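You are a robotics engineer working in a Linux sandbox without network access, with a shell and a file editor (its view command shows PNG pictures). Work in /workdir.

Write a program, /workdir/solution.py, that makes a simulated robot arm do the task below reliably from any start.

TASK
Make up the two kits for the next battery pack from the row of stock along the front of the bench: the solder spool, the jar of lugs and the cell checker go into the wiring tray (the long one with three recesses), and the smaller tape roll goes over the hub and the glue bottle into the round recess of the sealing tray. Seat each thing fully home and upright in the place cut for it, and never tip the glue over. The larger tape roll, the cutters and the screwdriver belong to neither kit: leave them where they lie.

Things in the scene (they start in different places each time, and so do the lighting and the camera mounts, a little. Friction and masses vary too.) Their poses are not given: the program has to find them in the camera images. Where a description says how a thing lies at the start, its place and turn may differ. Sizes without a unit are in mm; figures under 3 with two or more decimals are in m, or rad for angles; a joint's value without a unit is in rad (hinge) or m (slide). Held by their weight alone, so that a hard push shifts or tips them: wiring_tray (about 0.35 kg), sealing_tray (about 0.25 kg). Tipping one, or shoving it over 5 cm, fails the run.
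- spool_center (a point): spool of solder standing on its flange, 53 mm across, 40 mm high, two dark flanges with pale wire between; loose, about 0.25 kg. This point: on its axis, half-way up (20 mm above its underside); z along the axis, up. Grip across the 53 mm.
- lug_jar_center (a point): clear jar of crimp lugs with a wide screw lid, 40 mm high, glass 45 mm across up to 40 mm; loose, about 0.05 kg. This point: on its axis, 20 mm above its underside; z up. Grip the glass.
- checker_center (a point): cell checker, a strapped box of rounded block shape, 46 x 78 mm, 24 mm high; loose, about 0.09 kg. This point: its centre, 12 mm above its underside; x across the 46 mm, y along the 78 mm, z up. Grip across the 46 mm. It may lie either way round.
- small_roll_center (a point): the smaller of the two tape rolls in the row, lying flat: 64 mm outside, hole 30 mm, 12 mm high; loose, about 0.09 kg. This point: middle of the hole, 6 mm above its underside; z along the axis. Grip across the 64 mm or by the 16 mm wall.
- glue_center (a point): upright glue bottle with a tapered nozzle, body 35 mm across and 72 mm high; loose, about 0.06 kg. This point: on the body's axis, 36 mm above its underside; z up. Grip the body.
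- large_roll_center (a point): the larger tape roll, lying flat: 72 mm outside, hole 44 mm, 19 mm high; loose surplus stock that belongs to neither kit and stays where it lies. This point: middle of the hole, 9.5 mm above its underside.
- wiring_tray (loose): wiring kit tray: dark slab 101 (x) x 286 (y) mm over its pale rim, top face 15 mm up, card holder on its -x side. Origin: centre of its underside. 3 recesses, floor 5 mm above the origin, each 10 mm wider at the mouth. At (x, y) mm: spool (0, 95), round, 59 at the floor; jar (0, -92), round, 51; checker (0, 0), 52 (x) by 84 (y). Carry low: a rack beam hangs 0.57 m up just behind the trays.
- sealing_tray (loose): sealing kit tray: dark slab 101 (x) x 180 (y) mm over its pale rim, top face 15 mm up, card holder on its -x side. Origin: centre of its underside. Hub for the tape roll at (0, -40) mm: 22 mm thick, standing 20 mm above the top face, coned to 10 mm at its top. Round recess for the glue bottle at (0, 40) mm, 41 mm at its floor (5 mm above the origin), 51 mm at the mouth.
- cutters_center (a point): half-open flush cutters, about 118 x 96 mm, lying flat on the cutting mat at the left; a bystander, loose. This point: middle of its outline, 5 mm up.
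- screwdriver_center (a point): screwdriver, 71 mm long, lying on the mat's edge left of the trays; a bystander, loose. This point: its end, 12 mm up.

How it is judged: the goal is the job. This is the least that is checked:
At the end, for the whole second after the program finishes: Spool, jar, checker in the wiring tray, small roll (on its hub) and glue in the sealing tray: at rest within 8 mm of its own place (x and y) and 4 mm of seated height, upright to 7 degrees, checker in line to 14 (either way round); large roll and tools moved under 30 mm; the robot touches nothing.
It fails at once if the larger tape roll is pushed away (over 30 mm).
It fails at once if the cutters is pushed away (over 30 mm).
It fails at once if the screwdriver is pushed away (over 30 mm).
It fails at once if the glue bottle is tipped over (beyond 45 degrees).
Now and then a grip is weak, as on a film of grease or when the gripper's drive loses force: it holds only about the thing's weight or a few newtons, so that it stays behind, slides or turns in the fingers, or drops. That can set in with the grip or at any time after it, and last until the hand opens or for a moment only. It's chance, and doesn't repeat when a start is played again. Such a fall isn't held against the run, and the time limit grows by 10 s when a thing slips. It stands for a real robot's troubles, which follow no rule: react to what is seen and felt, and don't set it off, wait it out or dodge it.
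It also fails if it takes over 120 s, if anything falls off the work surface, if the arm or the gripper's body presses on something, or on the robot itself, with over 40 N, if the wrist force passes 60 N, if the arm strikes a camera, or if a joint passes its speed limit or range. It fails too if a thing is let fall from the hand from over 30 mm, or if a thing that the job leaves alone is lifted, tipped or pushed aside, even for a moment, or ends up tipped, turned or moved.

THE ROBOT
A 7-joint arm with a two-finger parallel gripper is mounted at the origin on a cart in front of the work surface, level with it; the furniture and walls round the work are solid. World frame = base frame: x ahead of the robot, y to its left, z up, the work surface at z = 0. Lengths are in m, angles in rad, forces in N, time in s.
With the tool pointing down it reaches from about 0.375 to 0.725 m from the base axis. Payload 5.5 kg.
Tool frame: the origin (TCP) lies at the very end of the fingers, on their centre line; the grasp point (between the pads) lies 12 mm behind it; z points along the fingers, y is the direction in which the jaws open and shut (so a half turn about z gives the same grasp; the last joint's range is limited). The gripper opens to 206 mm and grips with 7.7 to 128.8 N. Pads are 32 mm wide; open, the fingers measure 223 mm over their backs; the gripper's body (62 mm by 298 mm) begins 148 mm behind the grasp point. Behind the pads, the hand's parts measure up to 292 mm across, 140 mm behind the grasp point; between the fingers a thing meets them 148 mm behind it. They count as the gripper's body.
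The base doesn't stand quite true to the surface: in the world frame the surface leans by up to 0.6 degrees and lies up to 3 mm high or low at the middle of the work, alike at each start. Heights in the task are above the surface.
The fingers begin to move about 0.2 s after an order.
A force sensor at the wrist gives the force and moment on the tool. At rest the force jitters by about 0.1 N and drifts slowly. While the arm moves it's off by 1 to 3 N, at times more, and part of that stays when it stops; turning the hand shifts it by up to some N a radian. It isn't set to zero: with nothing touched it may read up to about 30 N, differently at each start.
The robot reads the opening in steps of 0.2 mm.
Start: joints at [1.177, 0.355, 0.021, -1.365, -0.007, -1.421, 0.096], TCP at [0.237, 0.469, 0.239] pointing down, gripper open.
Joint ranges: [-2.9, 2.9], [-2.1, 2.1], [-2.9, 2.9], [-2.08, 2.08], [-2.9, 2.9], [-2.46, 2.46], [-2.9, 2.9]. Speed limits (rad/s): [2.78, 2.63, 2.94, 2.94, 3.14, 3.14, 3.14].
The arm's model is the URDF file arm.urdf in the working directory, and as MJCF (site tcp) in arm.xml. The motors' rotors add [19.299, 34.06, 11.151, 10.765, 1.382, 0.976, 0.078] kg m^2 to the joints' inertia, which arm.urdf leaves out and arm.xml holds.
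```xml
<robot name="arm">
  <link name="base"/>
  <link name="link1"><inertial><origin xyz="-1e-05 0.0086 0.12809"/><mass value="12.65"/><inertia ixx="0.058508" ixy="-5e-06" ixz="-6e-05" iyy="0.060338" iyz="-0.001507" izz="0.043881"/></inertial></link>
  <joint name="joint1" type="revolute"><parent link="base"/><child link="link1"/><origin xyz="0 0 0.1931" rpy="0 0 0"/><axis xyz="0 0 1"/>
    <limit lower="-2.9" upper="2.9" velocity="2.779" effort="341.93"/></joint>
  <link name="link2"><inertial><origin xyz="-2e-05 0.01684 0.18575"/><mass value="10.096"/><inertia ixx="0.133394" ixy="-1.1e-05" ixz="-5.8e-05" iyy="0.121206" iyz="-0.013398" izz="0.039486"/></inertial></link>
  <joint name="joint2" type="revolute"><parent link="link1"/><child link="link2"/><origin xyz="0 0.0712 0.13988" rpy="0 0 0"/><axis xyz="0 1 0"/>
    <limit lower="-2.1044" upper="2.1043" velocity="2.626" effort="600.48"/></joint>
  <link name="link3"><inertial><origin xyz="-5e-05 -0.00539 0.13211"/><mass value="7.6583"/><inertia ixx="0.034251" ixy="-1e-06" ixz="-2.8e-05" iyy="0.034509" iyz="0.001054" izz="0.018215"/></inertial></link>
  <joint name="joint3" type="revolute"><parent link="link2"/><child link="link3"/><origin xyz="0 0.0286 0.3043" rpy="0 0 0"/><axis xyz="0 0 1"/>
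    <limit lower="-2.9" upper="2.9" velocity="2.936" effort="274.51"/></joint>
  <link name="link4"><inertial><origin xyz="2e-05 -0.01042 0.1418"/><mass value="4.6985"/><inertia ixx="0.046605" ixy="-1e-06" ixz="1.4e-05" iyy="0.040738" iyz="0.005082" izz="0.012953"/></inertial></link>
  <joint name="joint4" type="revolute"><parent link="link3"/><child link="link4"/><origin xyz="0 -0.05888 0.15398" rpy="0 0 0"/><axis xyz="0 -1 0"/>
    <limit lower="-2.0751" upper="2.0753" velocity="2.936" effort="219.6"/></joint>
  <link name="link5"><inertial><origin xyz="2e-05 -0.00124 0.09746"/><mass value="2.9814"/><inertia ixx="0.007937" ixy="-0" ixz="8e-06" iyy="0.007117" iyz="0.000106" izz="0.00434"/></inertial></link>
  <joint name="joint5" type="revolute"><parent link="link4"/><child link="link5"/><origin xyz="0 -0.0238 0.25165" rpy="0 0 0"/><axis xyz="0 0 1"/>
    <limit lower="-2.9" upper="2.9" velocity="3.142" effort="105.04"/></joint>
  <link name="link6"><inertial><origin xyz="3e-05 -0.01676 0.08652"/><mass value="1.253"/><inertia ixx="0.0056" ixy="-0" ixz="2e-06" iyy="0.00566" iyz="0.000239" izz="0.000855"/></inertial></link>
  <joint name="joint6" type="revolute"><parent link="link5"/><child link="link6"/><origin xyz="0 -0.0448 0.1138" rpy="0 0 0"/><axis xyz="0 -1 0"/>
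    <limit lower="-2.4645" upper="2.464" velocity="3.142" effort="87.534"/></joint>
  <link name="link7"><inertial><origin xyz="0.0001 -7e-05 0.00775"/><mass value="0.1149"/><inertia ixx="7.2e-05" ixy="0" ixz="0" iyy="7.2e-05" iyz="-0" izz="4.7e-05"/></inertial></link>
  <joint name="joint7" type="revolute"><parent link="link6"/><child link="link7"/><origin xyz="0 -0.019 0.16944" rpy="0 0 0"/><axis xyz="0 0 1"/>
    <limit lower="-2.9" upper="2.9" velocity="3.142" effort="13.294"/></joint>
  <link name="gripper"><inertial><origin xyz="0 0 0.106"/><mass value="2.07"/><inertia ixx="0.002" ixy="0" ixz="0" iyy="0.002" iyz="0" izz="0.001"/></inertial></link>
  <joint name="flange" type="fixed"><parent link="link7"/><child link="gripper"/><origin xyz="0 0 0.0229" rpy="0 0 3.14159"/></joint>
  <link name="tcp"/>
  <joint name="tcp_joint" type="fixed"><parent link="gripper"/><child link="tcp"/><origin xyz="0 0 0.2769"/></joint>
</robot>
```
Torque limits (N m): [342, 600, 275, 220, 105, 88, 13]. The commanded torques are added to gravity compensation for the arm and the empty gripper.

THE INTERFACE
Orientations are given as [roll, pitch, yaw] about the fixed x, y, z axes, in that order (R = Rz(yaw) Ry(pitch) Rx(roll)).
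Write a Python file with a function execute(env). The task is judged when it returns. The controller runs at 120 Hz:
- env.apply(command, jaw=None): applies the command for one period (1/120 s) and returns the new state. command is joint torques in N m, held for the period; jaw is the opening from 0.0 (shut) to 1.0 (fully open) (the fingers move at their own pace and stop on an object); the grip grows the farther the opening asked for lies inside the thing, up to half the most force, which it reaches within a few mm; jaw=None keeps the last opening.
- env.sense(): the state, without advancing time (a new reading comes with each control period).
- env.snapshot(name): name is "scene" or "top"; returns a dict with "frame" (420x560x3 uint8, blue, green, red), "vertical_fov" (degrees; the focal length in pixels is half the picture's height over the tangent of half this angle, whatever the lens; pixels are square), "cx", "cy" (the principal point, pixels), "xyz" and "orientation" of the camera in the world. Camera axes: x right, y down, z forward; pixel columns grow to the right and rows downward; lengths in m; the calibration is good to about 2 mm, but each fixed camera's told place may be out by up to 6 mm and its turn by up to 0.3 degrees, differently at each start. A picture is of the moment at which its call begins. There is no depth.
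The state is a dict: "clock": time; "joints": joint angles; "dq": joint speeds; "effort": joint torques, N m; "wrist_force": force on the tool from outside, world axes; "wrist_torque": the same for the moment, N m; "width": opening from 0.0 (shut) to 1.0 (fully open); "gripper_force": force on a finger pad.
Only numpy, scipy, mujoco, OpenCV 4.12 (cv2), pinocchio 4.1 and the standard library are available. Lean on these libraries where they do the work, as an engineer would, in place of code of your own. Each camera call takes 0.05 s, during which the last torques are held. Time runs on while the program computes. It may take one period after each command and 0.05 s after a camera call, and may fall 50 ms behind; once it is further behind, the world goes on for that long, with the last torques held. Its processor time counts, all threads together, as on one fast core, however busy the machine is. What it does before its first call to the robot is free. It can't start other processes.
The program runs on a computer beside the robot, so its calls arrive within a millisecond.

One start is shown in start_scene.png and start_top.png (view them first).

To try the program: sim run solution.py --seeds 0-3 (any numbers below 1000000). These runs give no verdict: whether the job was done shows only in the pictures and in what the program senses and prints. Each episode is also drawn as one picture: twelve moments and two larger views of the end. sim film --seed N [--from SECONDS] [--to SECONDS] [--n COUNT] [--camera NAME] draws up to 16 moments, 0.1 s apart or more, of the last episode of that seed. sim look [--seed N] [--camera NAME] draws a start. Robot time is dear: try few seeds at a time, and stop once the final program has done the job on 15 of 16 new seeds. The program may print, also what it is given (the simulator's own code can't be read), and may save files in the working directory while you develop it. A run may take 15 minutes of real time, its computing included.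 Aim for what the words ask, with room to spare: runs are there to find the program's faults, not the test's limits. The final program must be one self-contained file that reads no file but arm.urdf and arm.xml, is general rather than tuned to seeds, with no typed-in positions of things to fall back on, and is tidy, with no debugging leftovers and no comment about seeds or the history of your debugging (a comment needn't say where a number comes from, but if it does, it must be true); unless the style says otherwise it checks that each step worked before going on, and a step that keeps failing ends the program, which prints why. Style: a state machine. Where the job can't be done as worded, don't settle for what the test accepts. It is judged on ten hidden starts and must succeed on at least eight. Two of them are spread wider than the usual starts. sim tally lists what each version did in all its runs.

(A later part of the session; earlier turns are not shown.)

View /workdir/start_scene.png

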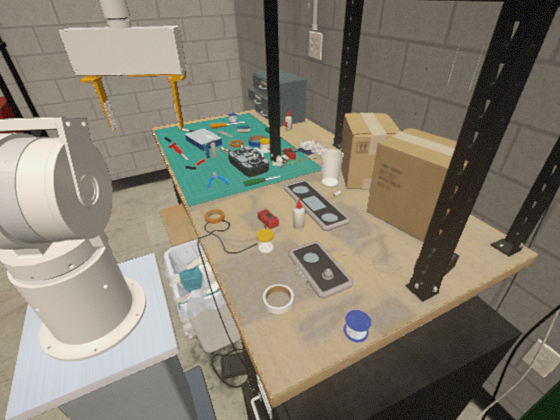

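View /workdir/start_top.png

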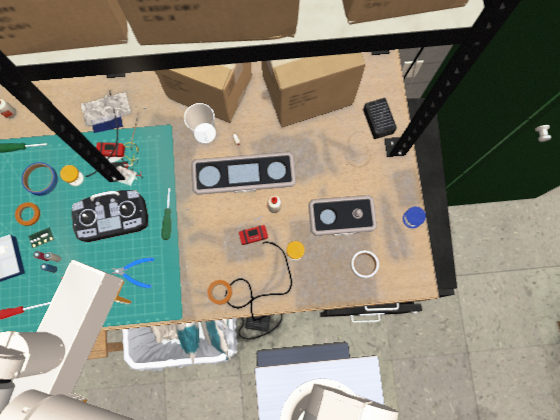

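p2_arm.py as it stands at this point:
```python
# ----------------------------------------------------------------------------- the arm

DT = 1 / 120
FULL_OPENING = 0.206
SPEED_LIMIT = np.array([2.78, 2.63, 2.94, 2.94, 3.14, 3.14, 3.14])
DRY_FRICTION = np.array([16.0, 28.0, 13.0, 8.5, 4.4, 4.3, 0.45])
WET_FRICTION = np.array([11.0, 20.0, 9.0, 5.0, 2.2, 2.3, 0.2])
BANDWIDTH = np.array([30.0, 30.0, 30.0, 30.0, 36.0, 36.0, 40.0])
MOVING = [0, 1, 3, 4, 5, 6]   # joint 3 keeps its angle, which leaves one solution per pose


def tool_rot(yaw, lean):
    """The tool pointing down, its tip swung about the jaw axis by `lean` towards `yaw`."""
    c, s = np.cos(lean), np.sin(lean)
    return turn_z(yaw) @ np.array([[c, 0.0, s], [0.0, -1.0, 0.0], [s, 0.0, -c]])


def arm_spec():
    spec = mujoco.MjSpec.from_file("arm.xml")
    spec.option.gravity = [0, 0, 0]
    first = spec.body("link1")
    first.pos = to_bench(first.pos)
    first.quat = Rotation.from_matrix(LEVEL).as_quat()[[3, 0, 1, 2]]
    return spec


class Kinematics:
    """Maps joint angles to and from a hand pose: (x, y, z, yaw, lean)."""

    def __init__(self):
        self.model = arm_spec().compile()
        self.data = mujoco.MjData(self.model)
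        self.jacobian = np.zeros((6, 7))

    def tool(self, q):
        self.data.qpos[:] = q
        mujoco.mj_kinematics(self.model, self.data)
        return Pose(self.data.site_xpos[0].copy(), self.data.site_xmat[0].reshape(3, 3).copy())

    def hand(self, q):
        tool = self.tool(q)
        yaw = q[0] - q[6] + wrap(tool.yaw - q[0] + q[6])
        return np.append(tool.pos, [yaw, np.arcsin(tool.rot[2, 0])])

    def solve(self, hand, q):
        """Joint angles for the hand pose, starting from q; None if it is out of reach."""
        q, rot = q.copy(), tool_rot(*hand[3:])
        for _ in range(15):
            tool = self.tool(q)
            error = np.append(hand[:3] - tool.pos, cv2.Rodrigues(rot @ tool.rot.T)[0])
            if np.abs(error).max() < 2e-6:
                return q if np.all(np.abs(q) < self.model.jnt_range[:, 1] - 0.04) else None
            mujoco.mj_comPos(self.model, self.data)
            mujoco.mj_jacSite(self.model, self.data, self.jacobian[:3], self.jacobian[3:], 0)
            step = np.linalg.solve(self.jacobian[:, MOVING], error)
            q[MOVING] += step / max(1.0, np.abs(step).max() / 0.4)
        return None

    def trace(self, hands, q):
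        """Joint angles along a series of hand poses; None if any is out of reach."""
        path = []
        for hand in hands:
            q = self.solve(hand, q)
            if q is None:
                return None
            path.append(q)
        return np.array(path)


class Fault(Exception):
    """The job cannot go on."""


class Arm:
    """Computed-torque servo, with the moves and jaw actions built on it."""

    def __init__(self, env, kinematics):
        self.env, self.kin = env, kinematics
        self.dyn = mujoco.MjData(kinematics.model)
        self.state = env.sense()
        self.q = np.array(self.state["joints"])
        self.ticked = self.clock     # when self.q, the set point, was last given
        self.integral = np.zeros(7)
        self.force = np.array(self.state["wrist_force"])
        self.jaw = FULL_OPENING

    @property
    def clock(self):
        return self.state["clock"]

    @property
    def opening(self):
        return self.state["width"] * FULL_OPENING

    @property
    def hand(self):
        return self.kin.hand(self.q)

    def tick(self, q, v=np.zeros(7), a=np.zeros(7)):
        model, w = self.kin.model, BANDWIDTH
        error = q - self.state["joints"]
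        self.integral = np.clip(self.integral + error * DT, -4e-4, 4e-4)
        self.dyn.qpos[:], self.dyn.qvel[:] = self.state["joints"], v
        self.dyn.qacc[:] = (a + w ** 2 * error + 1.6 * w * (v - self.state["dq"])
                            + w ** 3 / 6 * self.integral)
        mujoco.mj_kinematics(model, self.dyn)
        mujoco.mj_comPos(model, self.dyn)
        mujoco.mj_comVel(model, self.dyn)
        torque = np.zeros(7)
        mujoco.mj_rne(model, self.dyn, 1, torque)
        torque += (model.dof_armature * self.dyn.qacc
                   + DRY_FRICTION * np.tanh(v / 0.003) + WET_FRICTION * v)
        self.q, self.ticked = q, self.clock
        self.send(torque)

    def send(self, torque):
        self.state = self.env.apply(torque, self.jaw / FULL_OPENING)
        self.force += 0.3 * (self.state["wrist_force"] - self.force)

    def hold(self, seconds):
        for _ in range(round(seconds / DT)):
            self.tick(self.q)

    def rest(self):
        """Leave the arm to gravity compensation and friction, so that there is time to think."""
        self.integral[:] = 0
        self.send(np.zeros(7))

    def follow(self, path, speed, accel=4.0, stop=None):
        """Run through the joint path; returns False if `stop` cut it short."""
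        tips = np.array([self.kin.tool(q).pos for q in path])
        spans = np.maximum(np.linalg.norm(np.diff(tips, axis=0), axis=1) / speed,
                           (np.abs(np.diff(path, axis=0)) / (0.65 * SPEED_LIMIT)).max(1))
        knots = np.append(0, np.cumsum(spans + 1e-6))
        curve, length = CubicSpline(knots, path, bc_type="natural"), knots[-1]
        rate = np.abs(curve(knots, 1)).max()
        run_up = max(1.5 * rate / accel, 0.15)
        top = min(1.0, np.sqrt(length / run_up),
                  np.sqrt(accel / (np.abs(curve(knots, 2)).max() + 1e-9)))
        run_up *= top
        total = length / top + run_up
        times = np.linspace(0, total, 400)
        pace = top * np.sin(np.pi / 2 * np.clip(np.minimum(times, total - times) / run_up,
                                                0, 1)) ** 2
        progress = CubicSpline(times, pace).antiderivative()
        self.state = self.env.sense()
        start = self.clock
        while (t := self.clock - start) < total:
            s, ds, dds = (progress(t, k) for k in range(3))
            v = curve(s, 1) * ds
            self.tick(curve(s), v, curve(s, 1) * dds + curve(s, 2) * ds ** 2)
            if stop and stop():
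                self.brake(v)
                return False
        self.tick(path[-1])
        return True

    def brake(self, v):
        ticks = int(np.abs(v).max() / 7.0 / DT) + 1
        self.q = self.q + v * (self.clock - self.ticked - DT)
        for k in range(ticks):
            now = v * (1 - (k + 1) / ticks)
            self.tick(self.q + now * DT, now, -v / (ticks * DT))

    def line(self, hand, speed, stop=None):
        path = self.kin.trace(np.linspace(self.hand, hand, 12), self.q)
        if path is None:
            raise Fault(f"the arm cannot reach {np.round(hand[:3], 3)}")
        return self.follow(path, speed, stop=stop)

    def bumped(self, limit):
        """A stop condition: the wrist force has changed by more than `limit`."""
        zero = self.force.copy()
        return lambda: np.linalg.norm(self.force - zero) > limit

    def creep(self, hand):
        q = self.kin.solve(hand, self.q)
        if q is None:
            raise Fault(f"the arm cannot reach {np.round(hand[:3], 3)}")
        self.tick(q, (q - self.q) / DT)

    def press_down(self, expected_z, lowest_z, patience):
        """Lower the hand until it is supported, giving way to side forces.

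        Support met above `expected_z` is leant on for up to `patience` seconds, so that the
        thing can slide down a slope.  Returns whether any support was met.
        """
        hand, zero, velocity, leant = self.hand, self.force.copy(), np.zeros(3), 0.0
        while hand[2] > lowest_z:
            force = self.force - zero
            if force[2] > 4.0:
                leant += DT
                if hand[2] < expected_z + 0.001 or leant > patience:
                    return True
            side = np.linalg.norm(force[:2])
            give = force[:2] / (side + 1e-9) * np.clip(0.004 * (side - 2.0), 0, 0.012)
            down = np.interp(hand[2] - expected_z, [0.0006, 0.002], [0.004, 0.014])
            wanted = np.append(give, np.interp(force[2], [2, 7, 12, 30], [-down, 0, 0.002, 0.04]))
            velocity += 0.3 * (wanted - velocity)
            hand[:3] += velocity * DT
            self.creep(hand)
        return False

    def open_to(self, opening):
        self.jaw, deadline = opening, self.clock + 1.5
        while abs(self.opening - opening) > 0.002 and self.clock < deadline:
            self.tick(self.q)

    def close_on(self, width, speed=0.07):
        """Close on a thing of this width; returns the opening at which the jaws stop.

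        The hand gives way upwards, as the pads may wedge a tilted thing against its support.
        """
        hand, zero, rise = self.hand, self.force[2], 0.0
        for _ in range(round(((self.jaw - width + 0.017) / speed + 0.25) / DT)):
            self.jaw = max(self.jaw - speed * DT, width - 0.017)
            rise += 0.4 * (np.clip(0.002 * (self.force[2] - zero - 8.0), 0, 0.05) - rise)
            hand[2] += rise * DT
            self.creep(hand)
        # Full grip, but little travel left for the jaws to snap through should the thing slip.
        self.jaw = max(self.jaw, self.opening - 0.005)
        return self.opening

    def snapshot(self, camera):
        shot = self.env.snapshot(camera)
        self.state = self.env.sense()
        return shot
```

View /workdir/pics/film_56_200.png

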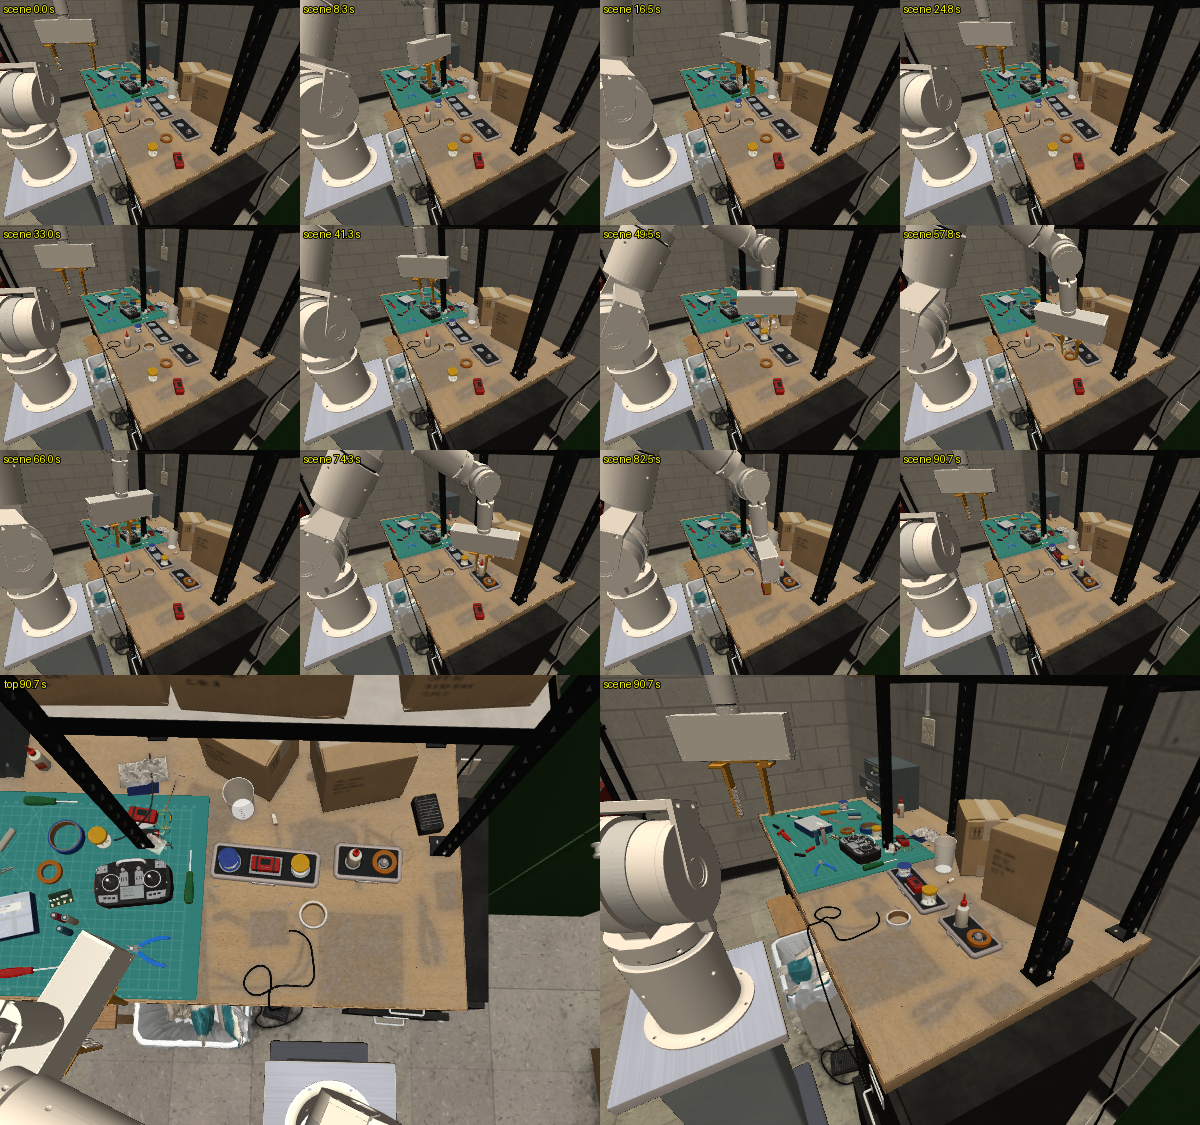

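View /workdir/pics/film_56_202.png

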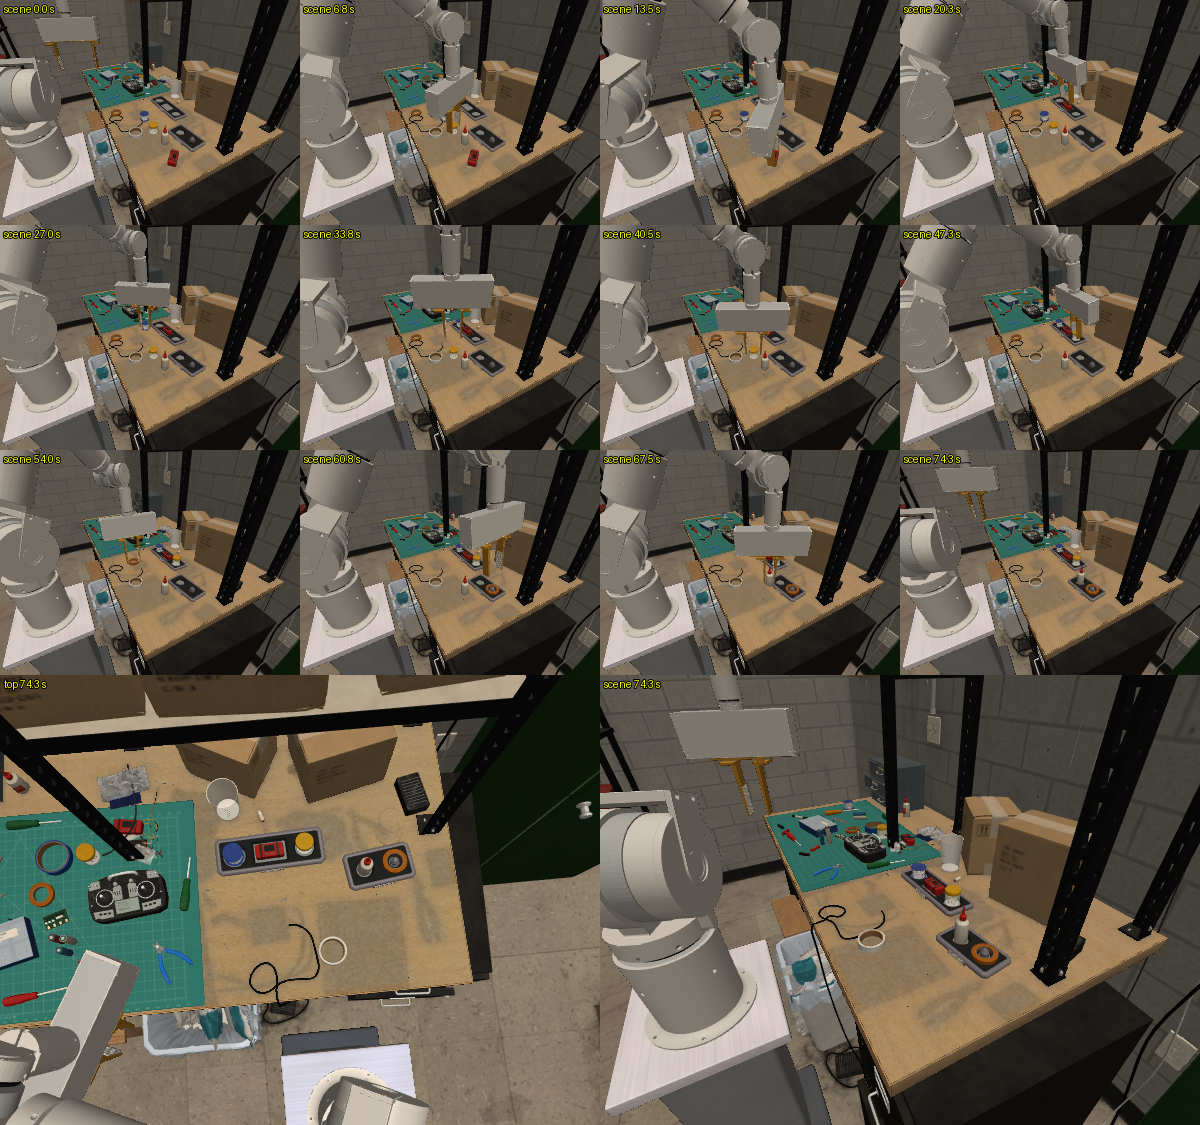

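```bash
cd /workdir && sim run dev.py --seeds 200 > o.txt 2>&1; sim run dev.py --seeds 202 >> o.txt 2>&1; cat o.txt; cat logwrap.py; cat sg.py
```

```bash
cd /workdir && sed -n 176,420p p1_vision.py; grep -n -A42 "def press_down" p2_arm.py
```

```text
seed 200: ran (73.79 s, 1.79 s of it while the program computed)
  peaks (forces smoothed over 0.04 s; joint_speed as a share of its limit): {'wrist_N': 8.88, 'joint_speed': 0.65}
  printed:
         corr [[-0.5, 1.7, 0.5, 1.8, -0.6, -0.2], [0.5, -1.7, -2.9, -0.4, 2.1, -0.2]]
       0.1 s  centring the spool to check the cameras
         corr [[-0.6, 2.0, 0.9, 1.9, -0.5, 0.1], [0.4, -1.1, -2.9, -0.6, 1.9, -0.2]]
         trays [([643.1, 176.1], -4.4), ([655.7, -93.7], -2.7)]
       9.7 s  fetching the checker
         plan [ 0.5   -0.255  0.014 -0.421  0.122] [ 0.644  0.176  0.019 -0.076  0.122] 2.87 0.078
         grip 73.5 64.4
         seat True [-0.01  0.03  0.19]
         trays [([643.0, 176.1], -4.4), ([655.7, -93.7], -2.7)]
         checker [-0.4 -0.4  0.3] [0.4 0. ]
      21.4 s  fetching the spool
         plan [0.537 0.258 0.016 1.047 0.122] [0.651 0.272 0.021 0.698 0.122] 0.8 0.053
         grip 52.3 64.4
         seat True [ 0.07  0.07 -0.36]
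         trays [([643.1, 176.1], -4.4), ([655.7, -93.7], -2.7)]
         spool [0.8 0.1 0.4] [0. 0.]
      30.4 s  fetching the jar
         plan [ 0.425 -0.157  0.016  1.047  0.122] [0.637 0.086 0.021 1.047 0.122] 0.58 0.045
         grip 44.9 4.5
      33.7 s  no firm grip on the jar
         trays [([643.1, 176.1], -4.4), ([655.7, -93.7], -2.7)]
      36.7 s  fetching the jar
         plan [ 0.426 -0.157  0.016  1.047  0.122] [0.637 0.086 0.021 1.047 0.122] 0.58 0.045
         grip 44.3 64.4
         seat True [ 0.13 -0.11 -0.51]
         trays [([643.1, 176.1], -4.4), ([655.7, -93.7], -2.7)]
         jar [ 2.2  0.6 -0.1] [0. 0.]
      47.6 s  fetching the roll
         plan [ 0.532 -0.106  0.005  0.698  0.209] [ 0.654 -0.134  0.02   0.     0.209] 1.42 0.064
         grip 60.8 64.4
         seat True [ 0.11 -0.06 -0.51]
         trays [([643.0, 176.1], -4.4), ([655.7, -93.7], -2.7)]
         roll [ 1.7 -1.5 -0.2] [0. 0.]
      59.3 s  fetching the glue
         plan [0.411 0.135 0.017 1.745 0.209] [ 0.662 -0.05   0.022  0.698  0.209] 1.46 0.035
         grip 34.1 64.4
         seat True [ 0.04 -0.09 -1.38]
         trays [([643.0, 176.1], -4.4), ([655.7, -93.8], -2.8)]
         glue [ 1.5 -0.8  0.4] [0. 0.]
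      72.1 s  both kits are complete
    LOG ff2b1b
seed 200 drawn, picture: /workdir/pics/film_57_200.png
1 run
seed 202: ran (67.57 s, 1.61 s of it while the program computed)
  peaks (forces smoothed over 0.04 s; joint_speed as a share of its limit): {'wrist_N': 8.18, 'joint_speed': 0.65}
  printed:
         corr [[-1.3, 1.0, -1.7, 1.4, 1.5, 0.1], [1.3, -1.0, 4.8, 1.9, -0.9, -0.9]]
       0.1 s  centring the jar to check the cameras
         corr [[-2.0, 0.6, -2.4, 1.2, 2.4, 0.0], [-0.0, -1.6, 4.4, 2.2, -0.4, -0.4]]
         trays [([669.6, 142.0], 2.7), ([603.4, -140.2], 7.8)]
      10.3 s  fetching the checker
         plan [ 0.473 -0.226  0.014 -0.785  0.122] [0.67  0.142 0.019 0.047 0.122] 2.92 0.078
         grip 73.5 64.4
         seat True [ 0.04 -0.   -0.11]
         trays [([669.7, 142.0], 2.7), ([603.4, -140.2], 7.8)]
         checker [-0.6  0.5  0.4] [0.2 0. ]
      22.1 s  fetching the spool
         plan [0.49  0.105 0.016 1.047 0.122] [0.666 0.238 0.021 0.698 0.122] 1.7 0.053
         grip 52.3 64.4
         seat True [ 0.13  0.   -0.48]
         trays [([669.7, 141.9], 2.6), ([603.4, -140.2], 7.8)]
         spool [-0.6  0.8  0.1] [0. 0.]
      32.1 s  fetching the jar
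         plan [ 0.485 -0.02   0.016  1.047  0.122] [0.676 0.05  0.021 0.    0.122] 1.69 0.045
         grip 44.3 64.4
         seat True [ 0.14  0.07 -0.68]
         trays [([669.7, 141.8], 2.6), ([603.4, -140.2], 7.8)]
         jar [ 0.7  0.7 -0.2] [0. 0.]
      42.8 s  fetching the roll
         plan [ 0.359  0.24   0.004  1.396 -0.122] [ 0.609 -0.18   0.019  1.745 -0.122] 1.23 0.064
         grip 62.1 64.4
         seat True [ 0.   -0.06 -1.86]
         trays [([669.7, 141.9], 2.6), ([603.4, -140.1], 7.8)]
         roll [ 0.4 -0.5 -0.1] [0. 0.]
      56.1 s  fetching the glue
         plan [ 0.491 -0.121  0.014  1.047  0.   ] [ 0.598 -0.1    0.019  1.047  0.   ] 0.37 0.035
         grip 34.1 64.4
         seat True [ 0.08  0.04 -0.38]
         trays [([669.7, 141.9], 2.7), ([603.4, -140.2], 7.8)]
         glue [0.2 0.4 0.2] [0. 0.]
      65.9 s  both kits are complete
    LOG 0ea8b3
seed 202 drawn, picture: /workdir/pics/film_58_202.png
1 run

import pickle as _pk, hashlib as _h
class _Env:
    def __init__(s,env): s.e=env;s.log=[];s.shots=[];s.jaw=1;s.notes=[]
    def sense(s): return s.e.sense()
    def apply(s,c,jaw=None):
        r=s.e.apply(c,jaw); s.log.append((r,c,jaw)); return r
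    def snapshot(s,n):
        st=s.e.sense(); r=s.e.snapshot(n); s.shots.append((n,st,r)); return r
    def save(s):
        L=np.array([np.r_[r['clock'],r['joints'],r['dq'],r['wrist_force'],r['wrist_torque'],r['width']*206,r['gripper_force'],j*206,c] for r,c,j in s.log])
        h=_h.md5(np.asarray(s.shots[0][2]['xyz']).tobytes()).hexdigest()[:6]
        sh=[(n,st,dict(r,frame=cv2.imencode('.png' if n=='top' or s.shots[i-1][0]=='top' else '.jpg',r['frame'])[1])) for i,(n,st,r) in enumerate(s.shots)]
        _pk.dump((L.astype(np.float32),sh,s.notes),open(f'/workdir/data/run_{h}.pk','wb')); print('LOG',h)
_execute=execute
def execute(env):
    global _E
    _E=e=_Env(env)
    try: _execute(e)
    finally: e.save()
from lib import *
import pickle,sys; from plot import plot
h,a,b=sys.argv[1],float(sys.argv[2]),float(sys.argv[3])
L,S,N=pickle.load(open(f'data/run_{h}.pk','rb'));kin=Kinematics()
for _,_,sh in S:
    if sh['frame'].ndim==1: sh['frame']=cv2.imdecode(sh['frame'],1)
l=L[(L[:,0]>a)&(L[:,0]<b)];Hd=np.array([kin.hand(q) for q in l[:,1:8]])
plot(l[:,0],[('z',np.minimum(Hd[:,2],.07)),('xy',Hd[:,:2]-Hd[0,:2]),('F',l[:,15:18]-l[0,15:18]),('T',l[:,18:21]-l[0,18:21]),('w',l[:,[21,23]]),('gf',l[:,22])],'pics/a.png',Hh=130)
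im=cv2.imread('pics/a.png');r=[]
for n,st,sh in S:
    if n=='scene' and a<st['clock']<b:
        u,v=View(sh).project(kin.tool(st['joints']).pos+[0,0,.015]).astype(int);c=cv2.getRectSubPix(sh['frame'],(70,70),(int(u),int(v)));c=cv2.resize(c,(200,200),interpolation=cv2.INTER_CUBIC);cv2.putText(c,'%.2f'%st['clock'],(2,12),0,.45,(255,255,255));r.append(c)
r=r[-24:];r+=[np.zeros((200,200,3),np.uint8)]*(-len(r)%8)
cv2.imwrite('pics/a.png',np.vstack([im]+[np.hstack(r[i:i+8]) for i in range(0,len(r),8)]))
for n in N:
    if a<n[0]<b: print(n[1],np.array([n[0],*n[2:]]).round(2).tolist())
```

```text
        return cv2.remap(image, pixels, None, cv2.INTER_LINEAR), grid


class Patch:
    """The part of a picture round a thing, for comparison with drawings of that thing."""

    ZOOM = 4

    def __init__(self, view, name, pose, blockers=(), margin=7, shape=None):
        self.view, self.shape = view, shape or SHAPES[name]
        pixels = view.project(outline(name, pose))
        limit = np.array(view.frame.shape[1::-1])
        self.low = np.clip(pixels.min(0).astype(int) - margin, 0, limit - 2)
        self.size = np.clip(pixels.max(0).astype(int) + margin, self.low + 2, limit) - self.low
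        seen = self.crop(view.mask(self.shape.colour))
        if name == "checker":   # bridge its dark straps
            seen = cv2.morphologyEx(seen, cv2.MORPH_CLOSE,
                                    cv2.getStructuringElement(cv2.MORPH_ELLIPSE, (5, 5)))
        elif name in TRAYS:     # even out glare on the slab
            seen = seen / np.maximum(cv2.dilate(seen, np.ones((9, 9))), 0.4)
        self.seen = cv2.GaussianBlur(seen, (0, 0), 0.7)
        hidden = self.shrink(self.paint([(points, 1) for points in blockers]))
        if view.backdrop and name in HOMES:   # a thing cannot be seen against its own colour
            hidden += self.crop(view.backdrop.mask(self.shape.colour)) > 0.4
        self.open = cv2.dilate(hidden, np.ones((3, 3))) < 0.1

    def crop(self, image):
        (u, v), (w, h) = self.low, self.size
        return image[v:v + h, u:u + w]

    def paint(self, parts):
        canvas = np.zeros(self.size[::-1] * self.ZOOM, np.uint8)
        for points, value in parts:
            pixels = (self.view.project(points) - self.low + 0.5) * self.ZOOM - 0.5
            cv2.fillConvexPoly(canvas, cv2.convexHull(np.rint(pixels * 16).astype(np.int32)),
                               value, shift=4)
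        return canvas

    def shrink(self, canvas):
        return cv2.resize(canvas.astype(np.float32), tuple(self.size),
                          interpolation=cv2.INTER_AREA)

    def labels(self, pose):
        from_above = (self.view.pos - pose.pos) @ pose.rot[:, 2] > 0
        parts = self.shape.parts if from_above else self.shape.parts[::-1]
        return self.paint([(pose(points), value) for points, value in parts])

    def draw(self, pose):
        return cv2.GaussianBlur(self.shrink(self.labels(pose) == 1), (0, 0), 0.9)

    def telling(self, pose):
        """The pixels that tell where the thing is: on or beside it, and not hidden."""
        labels = self.labels(pose)
        near = cv2.dilate(self.shrink(labels == 1), np.ones((7, 7))) > 0.2
        return near & self.open & (self.shrink(labels == UNSURE) < 0.3)

    def match(self, pose):
        """Overlap of picture and drawing (0 to 1), and the share of the drawing in sight."""
        drawn, use = self.draw(pose), self.telling(pose)
        a, b = drawn[use], self.seen[use]
        return (np.minimum(a, b).sum() / (np.maximum(a, b).sum() + 1e-6),
                drawn[self.open].sum() / (drawn.sum() + 1e-6))


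# Directions in which a fit may move a pose: rows of (shift, turn).
FREE = np.eye(6)
FLAT, FLAT_TURN, HEIGHT = FREE[[0, 1]], FREE[[0, 1, 5]], FREE[[2]]


def align(patches, pose, axes, rounds=6):
    """Gauss-Newton fit of the drawing to the pictures, along the chosen axes of the pose."""
    shape = patches[0].shape
    steps = axes * np.repeat([.0015, .003 / max(shape.size)], 3)
    for _ in range(rounds):
        uses = [patch.telling(pose) for patch in patches]

        def misfit(step):
            moved = pose.nudged(step, shape.mark)
            return np.concatenate([(patch.draw(moved) - patch.seen)[use]
                                   for patch, use in zip(patches, uses)])

        slopes = np.array([(misfit(step) - misfit(-step)) / 2 for step in steps])
        move = -np.linalg.solve(slopes @ slopes.T + 0.02 * np.eye(len(steps)),
                                slopes @ misfit(np.zeros(6)))
        pose = pose.nudged(np.clip(move, -4, 4) @ steps, shape.mark)
        if np.abs(move).max() < 0.1:
            break
    return pose


def blockers_of(view, name, pose, world):
    """Outlines of the other things that may hide this one, or be mistaken for it."""
    def distance(p):
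        return np.linalg.norm((p.pos - view.pos)[:2])
    return [outline(other, p) for other, p in world.items()
            if other != name and other not in TRAYS
            and (name in TRAYS or distance(p) < distance(pose)
                 or SHAPES[other].colour == SHAPES[name].colour)]


def flat_axes(name):
    return FLAT if SHAPES[name].round else FLAT_TURN


def guess_tray(view, name):
    """Search the work area for the tray's pattern of dark slab and pale recesses."""
    cell, shape = 0.005, SHAPES[name]
    dark, grid = view.rectify(view.mask("dark"), shape.mark, cell)
    dark = cv2.copyMakeBorder(dark, 20, 20, 20, 20, cv2.BORDER_CONSTANT)
    best = (-1.0, None)
    for yaw in np.radians(np.arange(-180, 180, 5)):
        half = np.ceil(np.abs(turn_z(yaw)[:2, :2]) @ shape.size[:2] / 2 / cell).astype(int)
        pattern = np.zeros(2 * half + 1, np.float32)
        for points, value in shape.parts:
            corners = ((points @ turn_z(yaw).T)[:, :2] / cell + half)[:, ::-1]
            cv2.fillConvexPoly(pattern, cv2.convexHull(np.rint(corners * 16).astype(np.int32)),
                               (-1.0, 1.0, 0.0)[value], shift=4)
        scores = cv2.matchTemplate(2 * dark - 1, pattern / np.abs(pattern).sum(), cv2.TM_CCORR)
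        _, score, _, at = cv2.minMaxLoc(scores)
        if score > best[0]:
            xy = grid[0, 0, :2] + (np.array(at[::-1]) + half - 20) * cell
            best = (score, Pose(np.append(xy, 0.0), turn_z(yaw)))
    return [best[1], Pose(best[1].pos, best[1].rot @ turn_z(np.pi))]


def guess_large_roll(view):
    """Search the work area for a thin ring that is paler than what lies in and round it."""
    cell, shape = 0.002, SHAPES["large roll"]
    pale, grid = view.rectify(view.mask("pale") - view.mask("dark"), shape.size[2], cell)
    r = np.hypot(*np.mgrid[-24:25, -24:25]) * cell
    ring = np.abs(r - .033) < .003
    beside = (r < .025) | (np.abs(r - .045) < .003)
    score = (cv2.filter2D(np.maximum(pale, 0), -1, ring / ring.sum())
             - cv2.filter2D(np.abs(pale), -1, beside / beside.sum()))
    at = np.unravel_index(score.argmax(), score.shape)
    return [Pose(grid[at] * [1, 1, 0], np.eye(3))]


def blobs(view, name):
    """Bench points of each patch of the thing's colour within the work area."""
    shape = SHAPES[name]
    mask, grid = view.rectify(view.mask(shape.colour), shape.mark, 0.002)
    labels, _ = ndimage.label(cv2.morphologyEx(mask, cv2.MORPH_CLOSE, np.ones((5, 5))) > .5)
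    sizes = np.bincount(labels.ravel())[1:]
    return [grid[labels == k + 1] for k in np.argsort(-sizes)[:4] if sizes[k] >= 15]


def guess_by_colour(view, name):
    guesses = []
    for points in blobs(view, name):
        across = np.linalg.eigh(np.cov(points[:, :2].T))[1][:, 0]
        yaw = 0.0 if SHAPES[name].round else np.arctan2(across[1], across[0])
        guesses.append(Pose(points.mean(0) * [1, 1, 0], turn_z(yaw)))
    return guesses


def locate(view, name, guesses, world):
    """Fit each guess to the picture from above; the best match and its pose."""
    best = (0.0, None)
    for guess in guesses:
        patch = Patch(view, name, guess,
                      blockers_of(view, name, guess, world) if name in TRAYS else ())
        pose = align([patch], guess, flat_axes(name))
        score = patch.match(pose)[0]
        if name == "glue":
            shoulder = patch.shrink(patch.paint([(pose(drum(.015, .072, .072)), 1),
                                                 (pose(drum(.011, .072, .086)), 0)]))
            pale = (shoulder * patch.crop(view.mask("pale"))).sum() / shoulder.sum()
            score *= np.interp(pale, [0.0, 0.3], [0.65, 1.0])
        if score > best[0]:
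            best = (score, pose)
    return best


def settle(top, scene, name, world, may_tilt):
    """Refine the pose of a thing that has been handled, with both cameras.

    Together they also tell its height and tilt.  None if it does not stand on its underside.
    """
    pose, shape, home = world[name], SHAPES[name], home_of(name, world).pos
    mark = top.project(pose(shape.mark * UP))

    def at_height(z):
        return Pose(top.lift(mark, z + shape.mark) - shape.mark * UP, pose.rot)

    to_tray = min(distance_to(tray, world[tray], pose.pos[:2]) for tray in TRAYS)
    by_tray = to_tray < (max(shape.size[:2]) + shape.mark) / 2
    patches = [Patch(top, name, pose),
               Patch(scene, name, pose, blockers_of(scene, name, pose, world), margin=14)]
    if patches[1].match(pose)[1] < 0.4:   # hidden from the side: go by what lies under it
        seated = at_height(home[2])
        if np.linalg.norm(seated.pos - home) < 0.006:
            return seated
        return at_height(TRAY_TOP * (to_tray == 0))
    pose = max(map(at_height, np.arange(0, 0.036, 0.005) if by_tray else [0.0]),
               key=lambda guess: patches[1].match(guess)[0])
    upright = align(patches, pose, np.vstack([flat_axes(name), HEIGHT]))
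    if not by_tray:
        stands = patches[1].match(upright)[0] > 0.25 and abs(upright.pos[2]) < 0.012
        return at_height(0.0) if stands else None
    at_home = np.linalg.norm(upright.pos - home) < 0.006
    if at_home and not (may_tilt and shape.size[2] > 0.03):   # flat things cannot lean there
        return upright
    if name == "glue":
        others = [outline(other, p) for other, p in world.items() if other not in (name, *TRAYS)]
        whole = [Patch(view, name, upright, others, 14, WHOLE_BOTTLE) for view in (top, scene)]
        if min(patch.match(upright)[1] for patch in whole) < 0.4:
            return upright if upright.pos[2] > 0.003 else at_height(0.0)
        patches += whole
    free = align(patches, upright, FREE, rounds=14)
    gain = sum(patch.match(free)[0] - patch.match(upright)[0] for patch in patches)
    print("     settle", name, np.round(1000 * upright.pos, 1), np.round(1000 * free.pos, 1), np.degrees(free.tilt).round(1), round(gain, 3), [round(float(p.match(upright)[0]), 2) for p in patches]) #DBG
    if (free.tilt > np.radians(45) and gain > 0.1) or patches[1].match(free)[0] < 0.2:
        return None
    # Leaning on a tray raises the middle of the underside; a fit without that is noise.
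    raised_by = free.pos[2] - home[2] * at_home
    if free.tilt > np.radians(7) and gain > 0.025 * len(patches) and raised_by > 0.002:
        return free
    if upright.pos[2] < 0.003:
        return at_height(0.0)
    return upright if at_home or abs(upright.pos[2] - TRAY_TOP) < 0.002 else free


def calibrate(top, scene, world, known):
    """Corrections to the told camera poses (top, scene).

    They make both cameras agree on everything in `world`, and put the things in `known`, a list
    of (pixel from above, height, direction, distance along it), where the jaws left them.
    """
    pairs = []
    for name, pose in world.items():
        if name == "large roll":
            continue
        shape = SHAPES[name]
        patch = Patch(scene, name, pose, blockers_of(scene, name, pose, world), margin=10)
        aside = align([patch], pose, flat_axes(name), rounds=10)
        if min(patch.match(aside)) > 0.55:
            for y in (-0.3, 0.3) if name in TRAYS else (0.0,):
                mark = [0.0, y * shape.size[1], shape.mark]
                pairs.append((top.project(pose(mark)), pose(mark)[2], scene.project(aside(mark))))
    spread = np.tile([0.0035] * 3 + [0.003] * 3, 2)

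    def misfit(x):
        a, b = (View(v.shot, c) for v, c in zip((top, scene), np.split(x * spread, 2)))
        agree = [(b.project(a.lift(pixel, z)) - other) / 0.35 for pixel, z, other in pairs]
182:    def press_down(self, expected_z, lowest_z, patience):
183-        """Lower the hand until it is supported, giving way to side forces.
184-
185-        Support met above `expected_z` is leant on for up to `patience` seconds, so that the
186-        thing can slide down a slope.  Returns whether any support was met.
187-        """
188-        hand, zero, velocity, leant = self.hand, self.force.copy(), np.zeros(3), 0.0
189-        while hand[2] > lowest_z:
190-            force = self.force - zero
191-            if force[2] > 4.0:
192-                leant += DT
193-                if hand[2] < expected_z + 0.001 or leant > patience:
194-                    return True
195-            side = np.linalg.norm(force[:2])
196-            give = force[:2] / (side + 1e-9) * np.clip(0.004 * (side - 2.0), 0, 0.012)
197-            down = np.interp(hand[2] - expected_z, [0.0006, 0.002], [0.004, 0.014])
198-            wanted = np.append(give, np.interp(force[2], [2, 7, 12, 30], [-down, 0, 0.002, 0.04]))
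199-            velocity += 0.3 * (wanted - velocity)
200-            hand[:3] += velocity * DT
201-            self.creep(hand)
202-        return False
203-
204-    def open_to(self, opening):
205-        self.jaw, deadline = opening, self.clock + 1.5
206-        while abs(self.opening - opening) > 0.002 and self.clock < deadline:
207-            self.tick(self.q)
208-
209-    def close_on(self, width, speed=0.07):
210-        """Close on a thing of this width; returns the opening at which the jaws stop.
211-
212-        The hand gives way upwards, as the pads may wedge a tilted thing against its support.
213-        """
214-        hand, zero, rise = self.hand, self.force[2], 0.0
215-        for _ in range(round(((self.jaw - width + 0.017) / speed + 0.25) / DT)):
216-            self.jaw = max(self.jaw - speed * DT, width - 0.017)
217-            rise += 0.4 * (np.clip(0.002 * (self.force[2] - zero - 8.0), 0, 0.05) - rise)
218-            hand[2] += rise * DT
219-            self.creep(hand)
220-        # Full grip, but little travel left for the jaws to snap through should the thing slip.
221-        self.jaw = max(self.jaw, self.opening - 0.005)
222-        return self.opening
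223-
224-    def snapshot(self, camera):
```

```bash
cd /workdir && python3 sg.py ff2b1b 12.5 19.5
```

View /workdir/pics/a.png

```text
checker [13.62, 0.0, 0.0, 1.0, 0.06, 1.0]
checker [13.82, 0.0, 0.0, 1.0, 0.04, 1.0]
checker [14.01, 0.0, 0.0, 1.0, 0.01, 1.0]
checker [14.19, 0.0, 0.0, 1.0, 0.01, 1.0]
checker [14.38, 0.0, 0.0, 1.0, 0.04, 1.0]
checker [14.56, 0.0, 0.0, 1.0, 0.1, 1.0]
checker [14.74, 0.0, 0.0, 1.0, 0.14, 1.0]
checker [14.92, 0.0, 0.0, 1.0, 0.16, 1.0]
checker [15.11, 0.0, 0.0, 1.0, 0.16, 1.0]
checker [15.29, 0.0, 0.0, 1.0, 0.21, 1.0]
checker [15.48, 0.0, 0.0, 1.0, 0.25, 1.0]
checker [15.66, 0.0, 0.0, 1.0, 0.28, 1.0]
checker [15.84, 1.58, 0.6, 0.85, 0.31, 0.88]
checker [16.02, 1.33, 0.94, 0.87, 0.33, 0.88]
checker [16.21, 1.69, 0.4, 0.85, 0.35, 0.87]
checker [16.39, 1.86, 1.21, 0.84, 0.36, 0.87]
checker [16.58, 1.72, 1.44, 0.84, 0.36, 0.88]
checker [16.76, 1.9, 1.66, 0.83, 0.36, 0.88]
checker [16.94, 2.53, 1.31, 0.83, 0.36, 0.87]
checker [17.12, 1.47, -0.26, 0.86, 0.38, 0.89]
checker [17.31, 0.88, 0.77, 0.87, 0.39, 0.88]
checker [17.48, 0.81, 1.17, 0.86, 0.38, 0.88]
```

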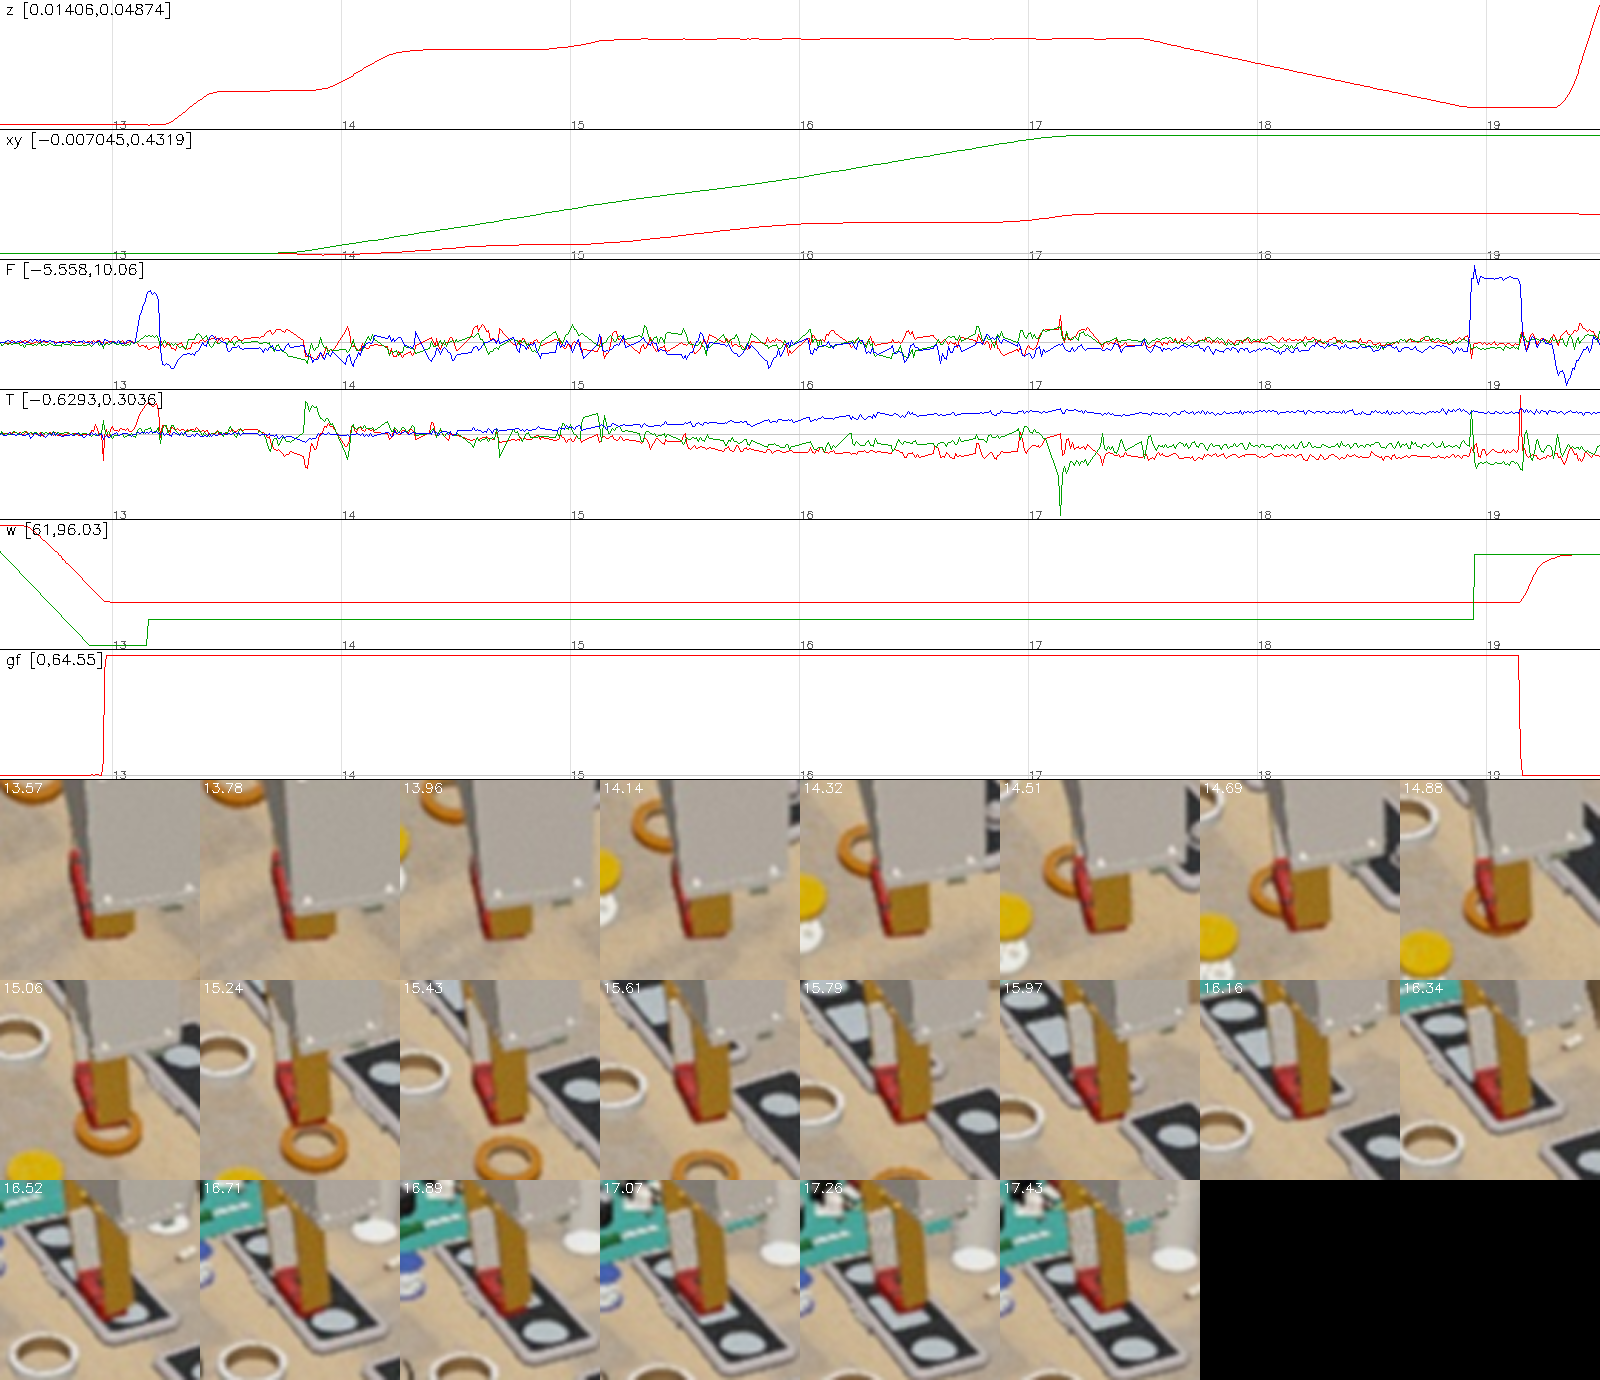

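```bash
cd /workdir && cat > dips.py <<'E'
from lib import *
import pickle,glob,os
kin=Kinematics();n=0
for f in sorted(glob.glob('data/run_*.pk'),key=os.path.getmtime):
    d=pickle.load(open(f,'rb'));L=d[0];t,w,gf,j=L[:,0],L[:,21],L[:,22],L[:,23]
    jd=np.interp(t-.2,t,j)
    sq=(w-jd>3)&(np.abs(np.gradient(w))<.15)|(gf>20)
    lab,k=ndimage.label(ndimage.binary_closing(sq,np.ones(10)))
    for i in range(1,k+1):
        I=np.where(lab==i)[0]
        if t[I[-1]]-t[I[0]]<.15 or gf[I].max()<.3: continue
        n+=1;J=I[6:-4];low=J[gf[J]<55]
        dw=w[J].max()-w[J].min()
        if len(low) or dw>.7:
            z=[kin.hand(L[x,1:8])[2] for x in (I[0],low[0] if len(low) else I[0])]
            print(f[9:15],'grip at %.1f len %.1f w %.1f dw %.1f'%(t[I[0]],t[I[-1]]-t[I[0]],w[J[0]],dw), 'dip after %.2f for %.2f min %.1f lift %.1f margin %.1f'%(t[low[0]]-t[I[0]],len(low)/120,gf[low].min(),1000*(z[1]-z[0]),(w-jd)[low[0]]) if len(low) else 'min margin %.1f'%(w-jd)[J].min())
print(n)
E
python3 dips.py
```

```text
119087 grip at 7.2 len 0.4 w 52.1 dw 0.3 dip after 0.20 for 0.22 min 46.8 lift -0.0 margin 11.6
119087 grip at 36.2 len 0.4 w 73.7 dw 0.5 dip after 0.17 for 0.19 min 2.4 lift -0.0 margin 8.0
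Traceback (most recent call last):
  File "/workdir/dips.py", line 5, in <module>
    d=pickle.load(open(f,'rb'));L=d[0];t,w,gf,j=L[:,0],L[:,21],L[:,22],L[:,23]
_pickle.UnpicklingError: pickle data was truncated
```

```bash
cd /workdir && sed -i "s/^    d=pickle.load(open(f,'rb'));L=d\[0\];/    try: d=pickle.load(open(f,'rb'))\n    except Exception: continue\n    L=d[0];/" dips.py && python3 dips.py
```

```text
119087 grip at 7.2 len 0.4 w 52.1 dw 0.3 dip after 0.20 for 0.22 min 46.8 lift -0.0 margin 11.6
119087 grip at 36.2 len 0.4 w 73.7 dw 0.5 dip after 0.17 for 0.19 min 2.4 lift -0.0 margin 8.0
4ccc5d grip at 31.2 len 4.3 w 73.2 dw 0.8 dip after 0.05 for 0.03 min 42.2 lift 0.0 margin 1.5
b2ed8b grip at 13.1 len 3.6 w 73.7 dw 0.3 dip after 1.12 for 2.39 min 21.1 lift 25.0 margin 12.7
412a32 grip at 13.5 len 1.8 w 35.6 dw 0.3 dip after 0.20 for 1.51 min 12.0 lift 0.8 margin 6.8
412a32 grip at 32.9 len 4.7 w 52.3 dw 0.7 dip after 1.94 for 0.09 min 14.8 lift 24.8 margin 16.4
c618e6 grip at 48.5 len 5.2 w 61.6 dw 15.2 dip after 4.79 for 0.36 min 6.0 lift 20.4 margin 14.6
f5000c grip at 49.1 len 0.4 w 44.3 dw 0.7 dip after 0.16 for 0.25 min 9.5 lift -0.0 margin 14.1
f5000c grip at 54.1 len 2.5 w 44.3 dw 0.7 dip after 0.65 for 1.82 min 8.3 lift 16.0 margin 5.2
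f5000c grip at 80.4 len 7.3 w 62.2 dw 0.3 dip after 0.05 for 0.02 min 48.4 lift 0.0 margin 1.6
14b366 grip at 13.6 len 5.0 w 35.6 dw 0.8 dip after 1.70 for 0.14 min 6.4 lift 24.8 margin 5.2
14b366 grip at 23.6 len 2.0 w 52.3 dw 0.3 dip after 0.20 for 0.26 min 34.1 lift 0.0 margin 16.4
14b366 grip at 76.5 len 6.1 w 62.2 dw 1.0 dip after 0.67 for 4.91 min 25.4 lift 18.2 margin 5.2
14b366 grip at 98.7 len 5.4 w 34.6 dw 4.1 dip after 0.33 for 4.39 min 22.9 lift 0.1 margin 16.3
007b54 grip at 6.7 len 0.4 w 52.1 dw 0.5 dip after 0.18 for 0.23 min 26.8 lift -0.0 margin 15.7
007b54 grip at 46.1 len 5.4 w 62.1 dw 0.3 dip after 2.20 for 2.94 min 36.4 lift 44.7 margin 5.0
007b54 grip at 56.7 len 2.0 w 34.1 dw 0.7 dip after 0.64 for 1.23 min 15.8 lift 9.7 margin 5.2
381491 grip at 57.8 len 5.1 w 35.8 dw 0.2 dip after 0.52 for 3.95 min 27.0 lift 9.7 margin 5.2
a3cf6d grip at 38.6 len 6.1 w 44.3 dw 0.8 dip after 0.33 for 0.13 min 2.5 lift 0.4 margin 16.4
a3cf6d grip at 50.7 len 1.9 w 62.4 dw 0.8 dip after 0.65 for 1.20 min 19.7 lift 9.7 margin 5.2
b4ad25 grip at 25.2 len 2.8 w 44.3 dw 0.8 dip after 1.27 for 0.12 min 3.5 lift 19.3 margin 5.2
ff2b1b grip at 3.0 len 0.4 w 52.1 dw 0.8 dip after 0.16 for 0.25 min 10.5 lift -0.0 margin 13.9
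ff2b1b grip at 33.5 len 0.4 w 44.3 dw 0.8 dip after 0.17 for 0.23 min 2.3 lift -0.0 margin 15.3
0ea8b3 grip at 3.3 len 0.4 w 44.1 dw 0.8 dip after 0.17 for 0.24 min 6.2 lift -0.0 margin 14.5
165
```

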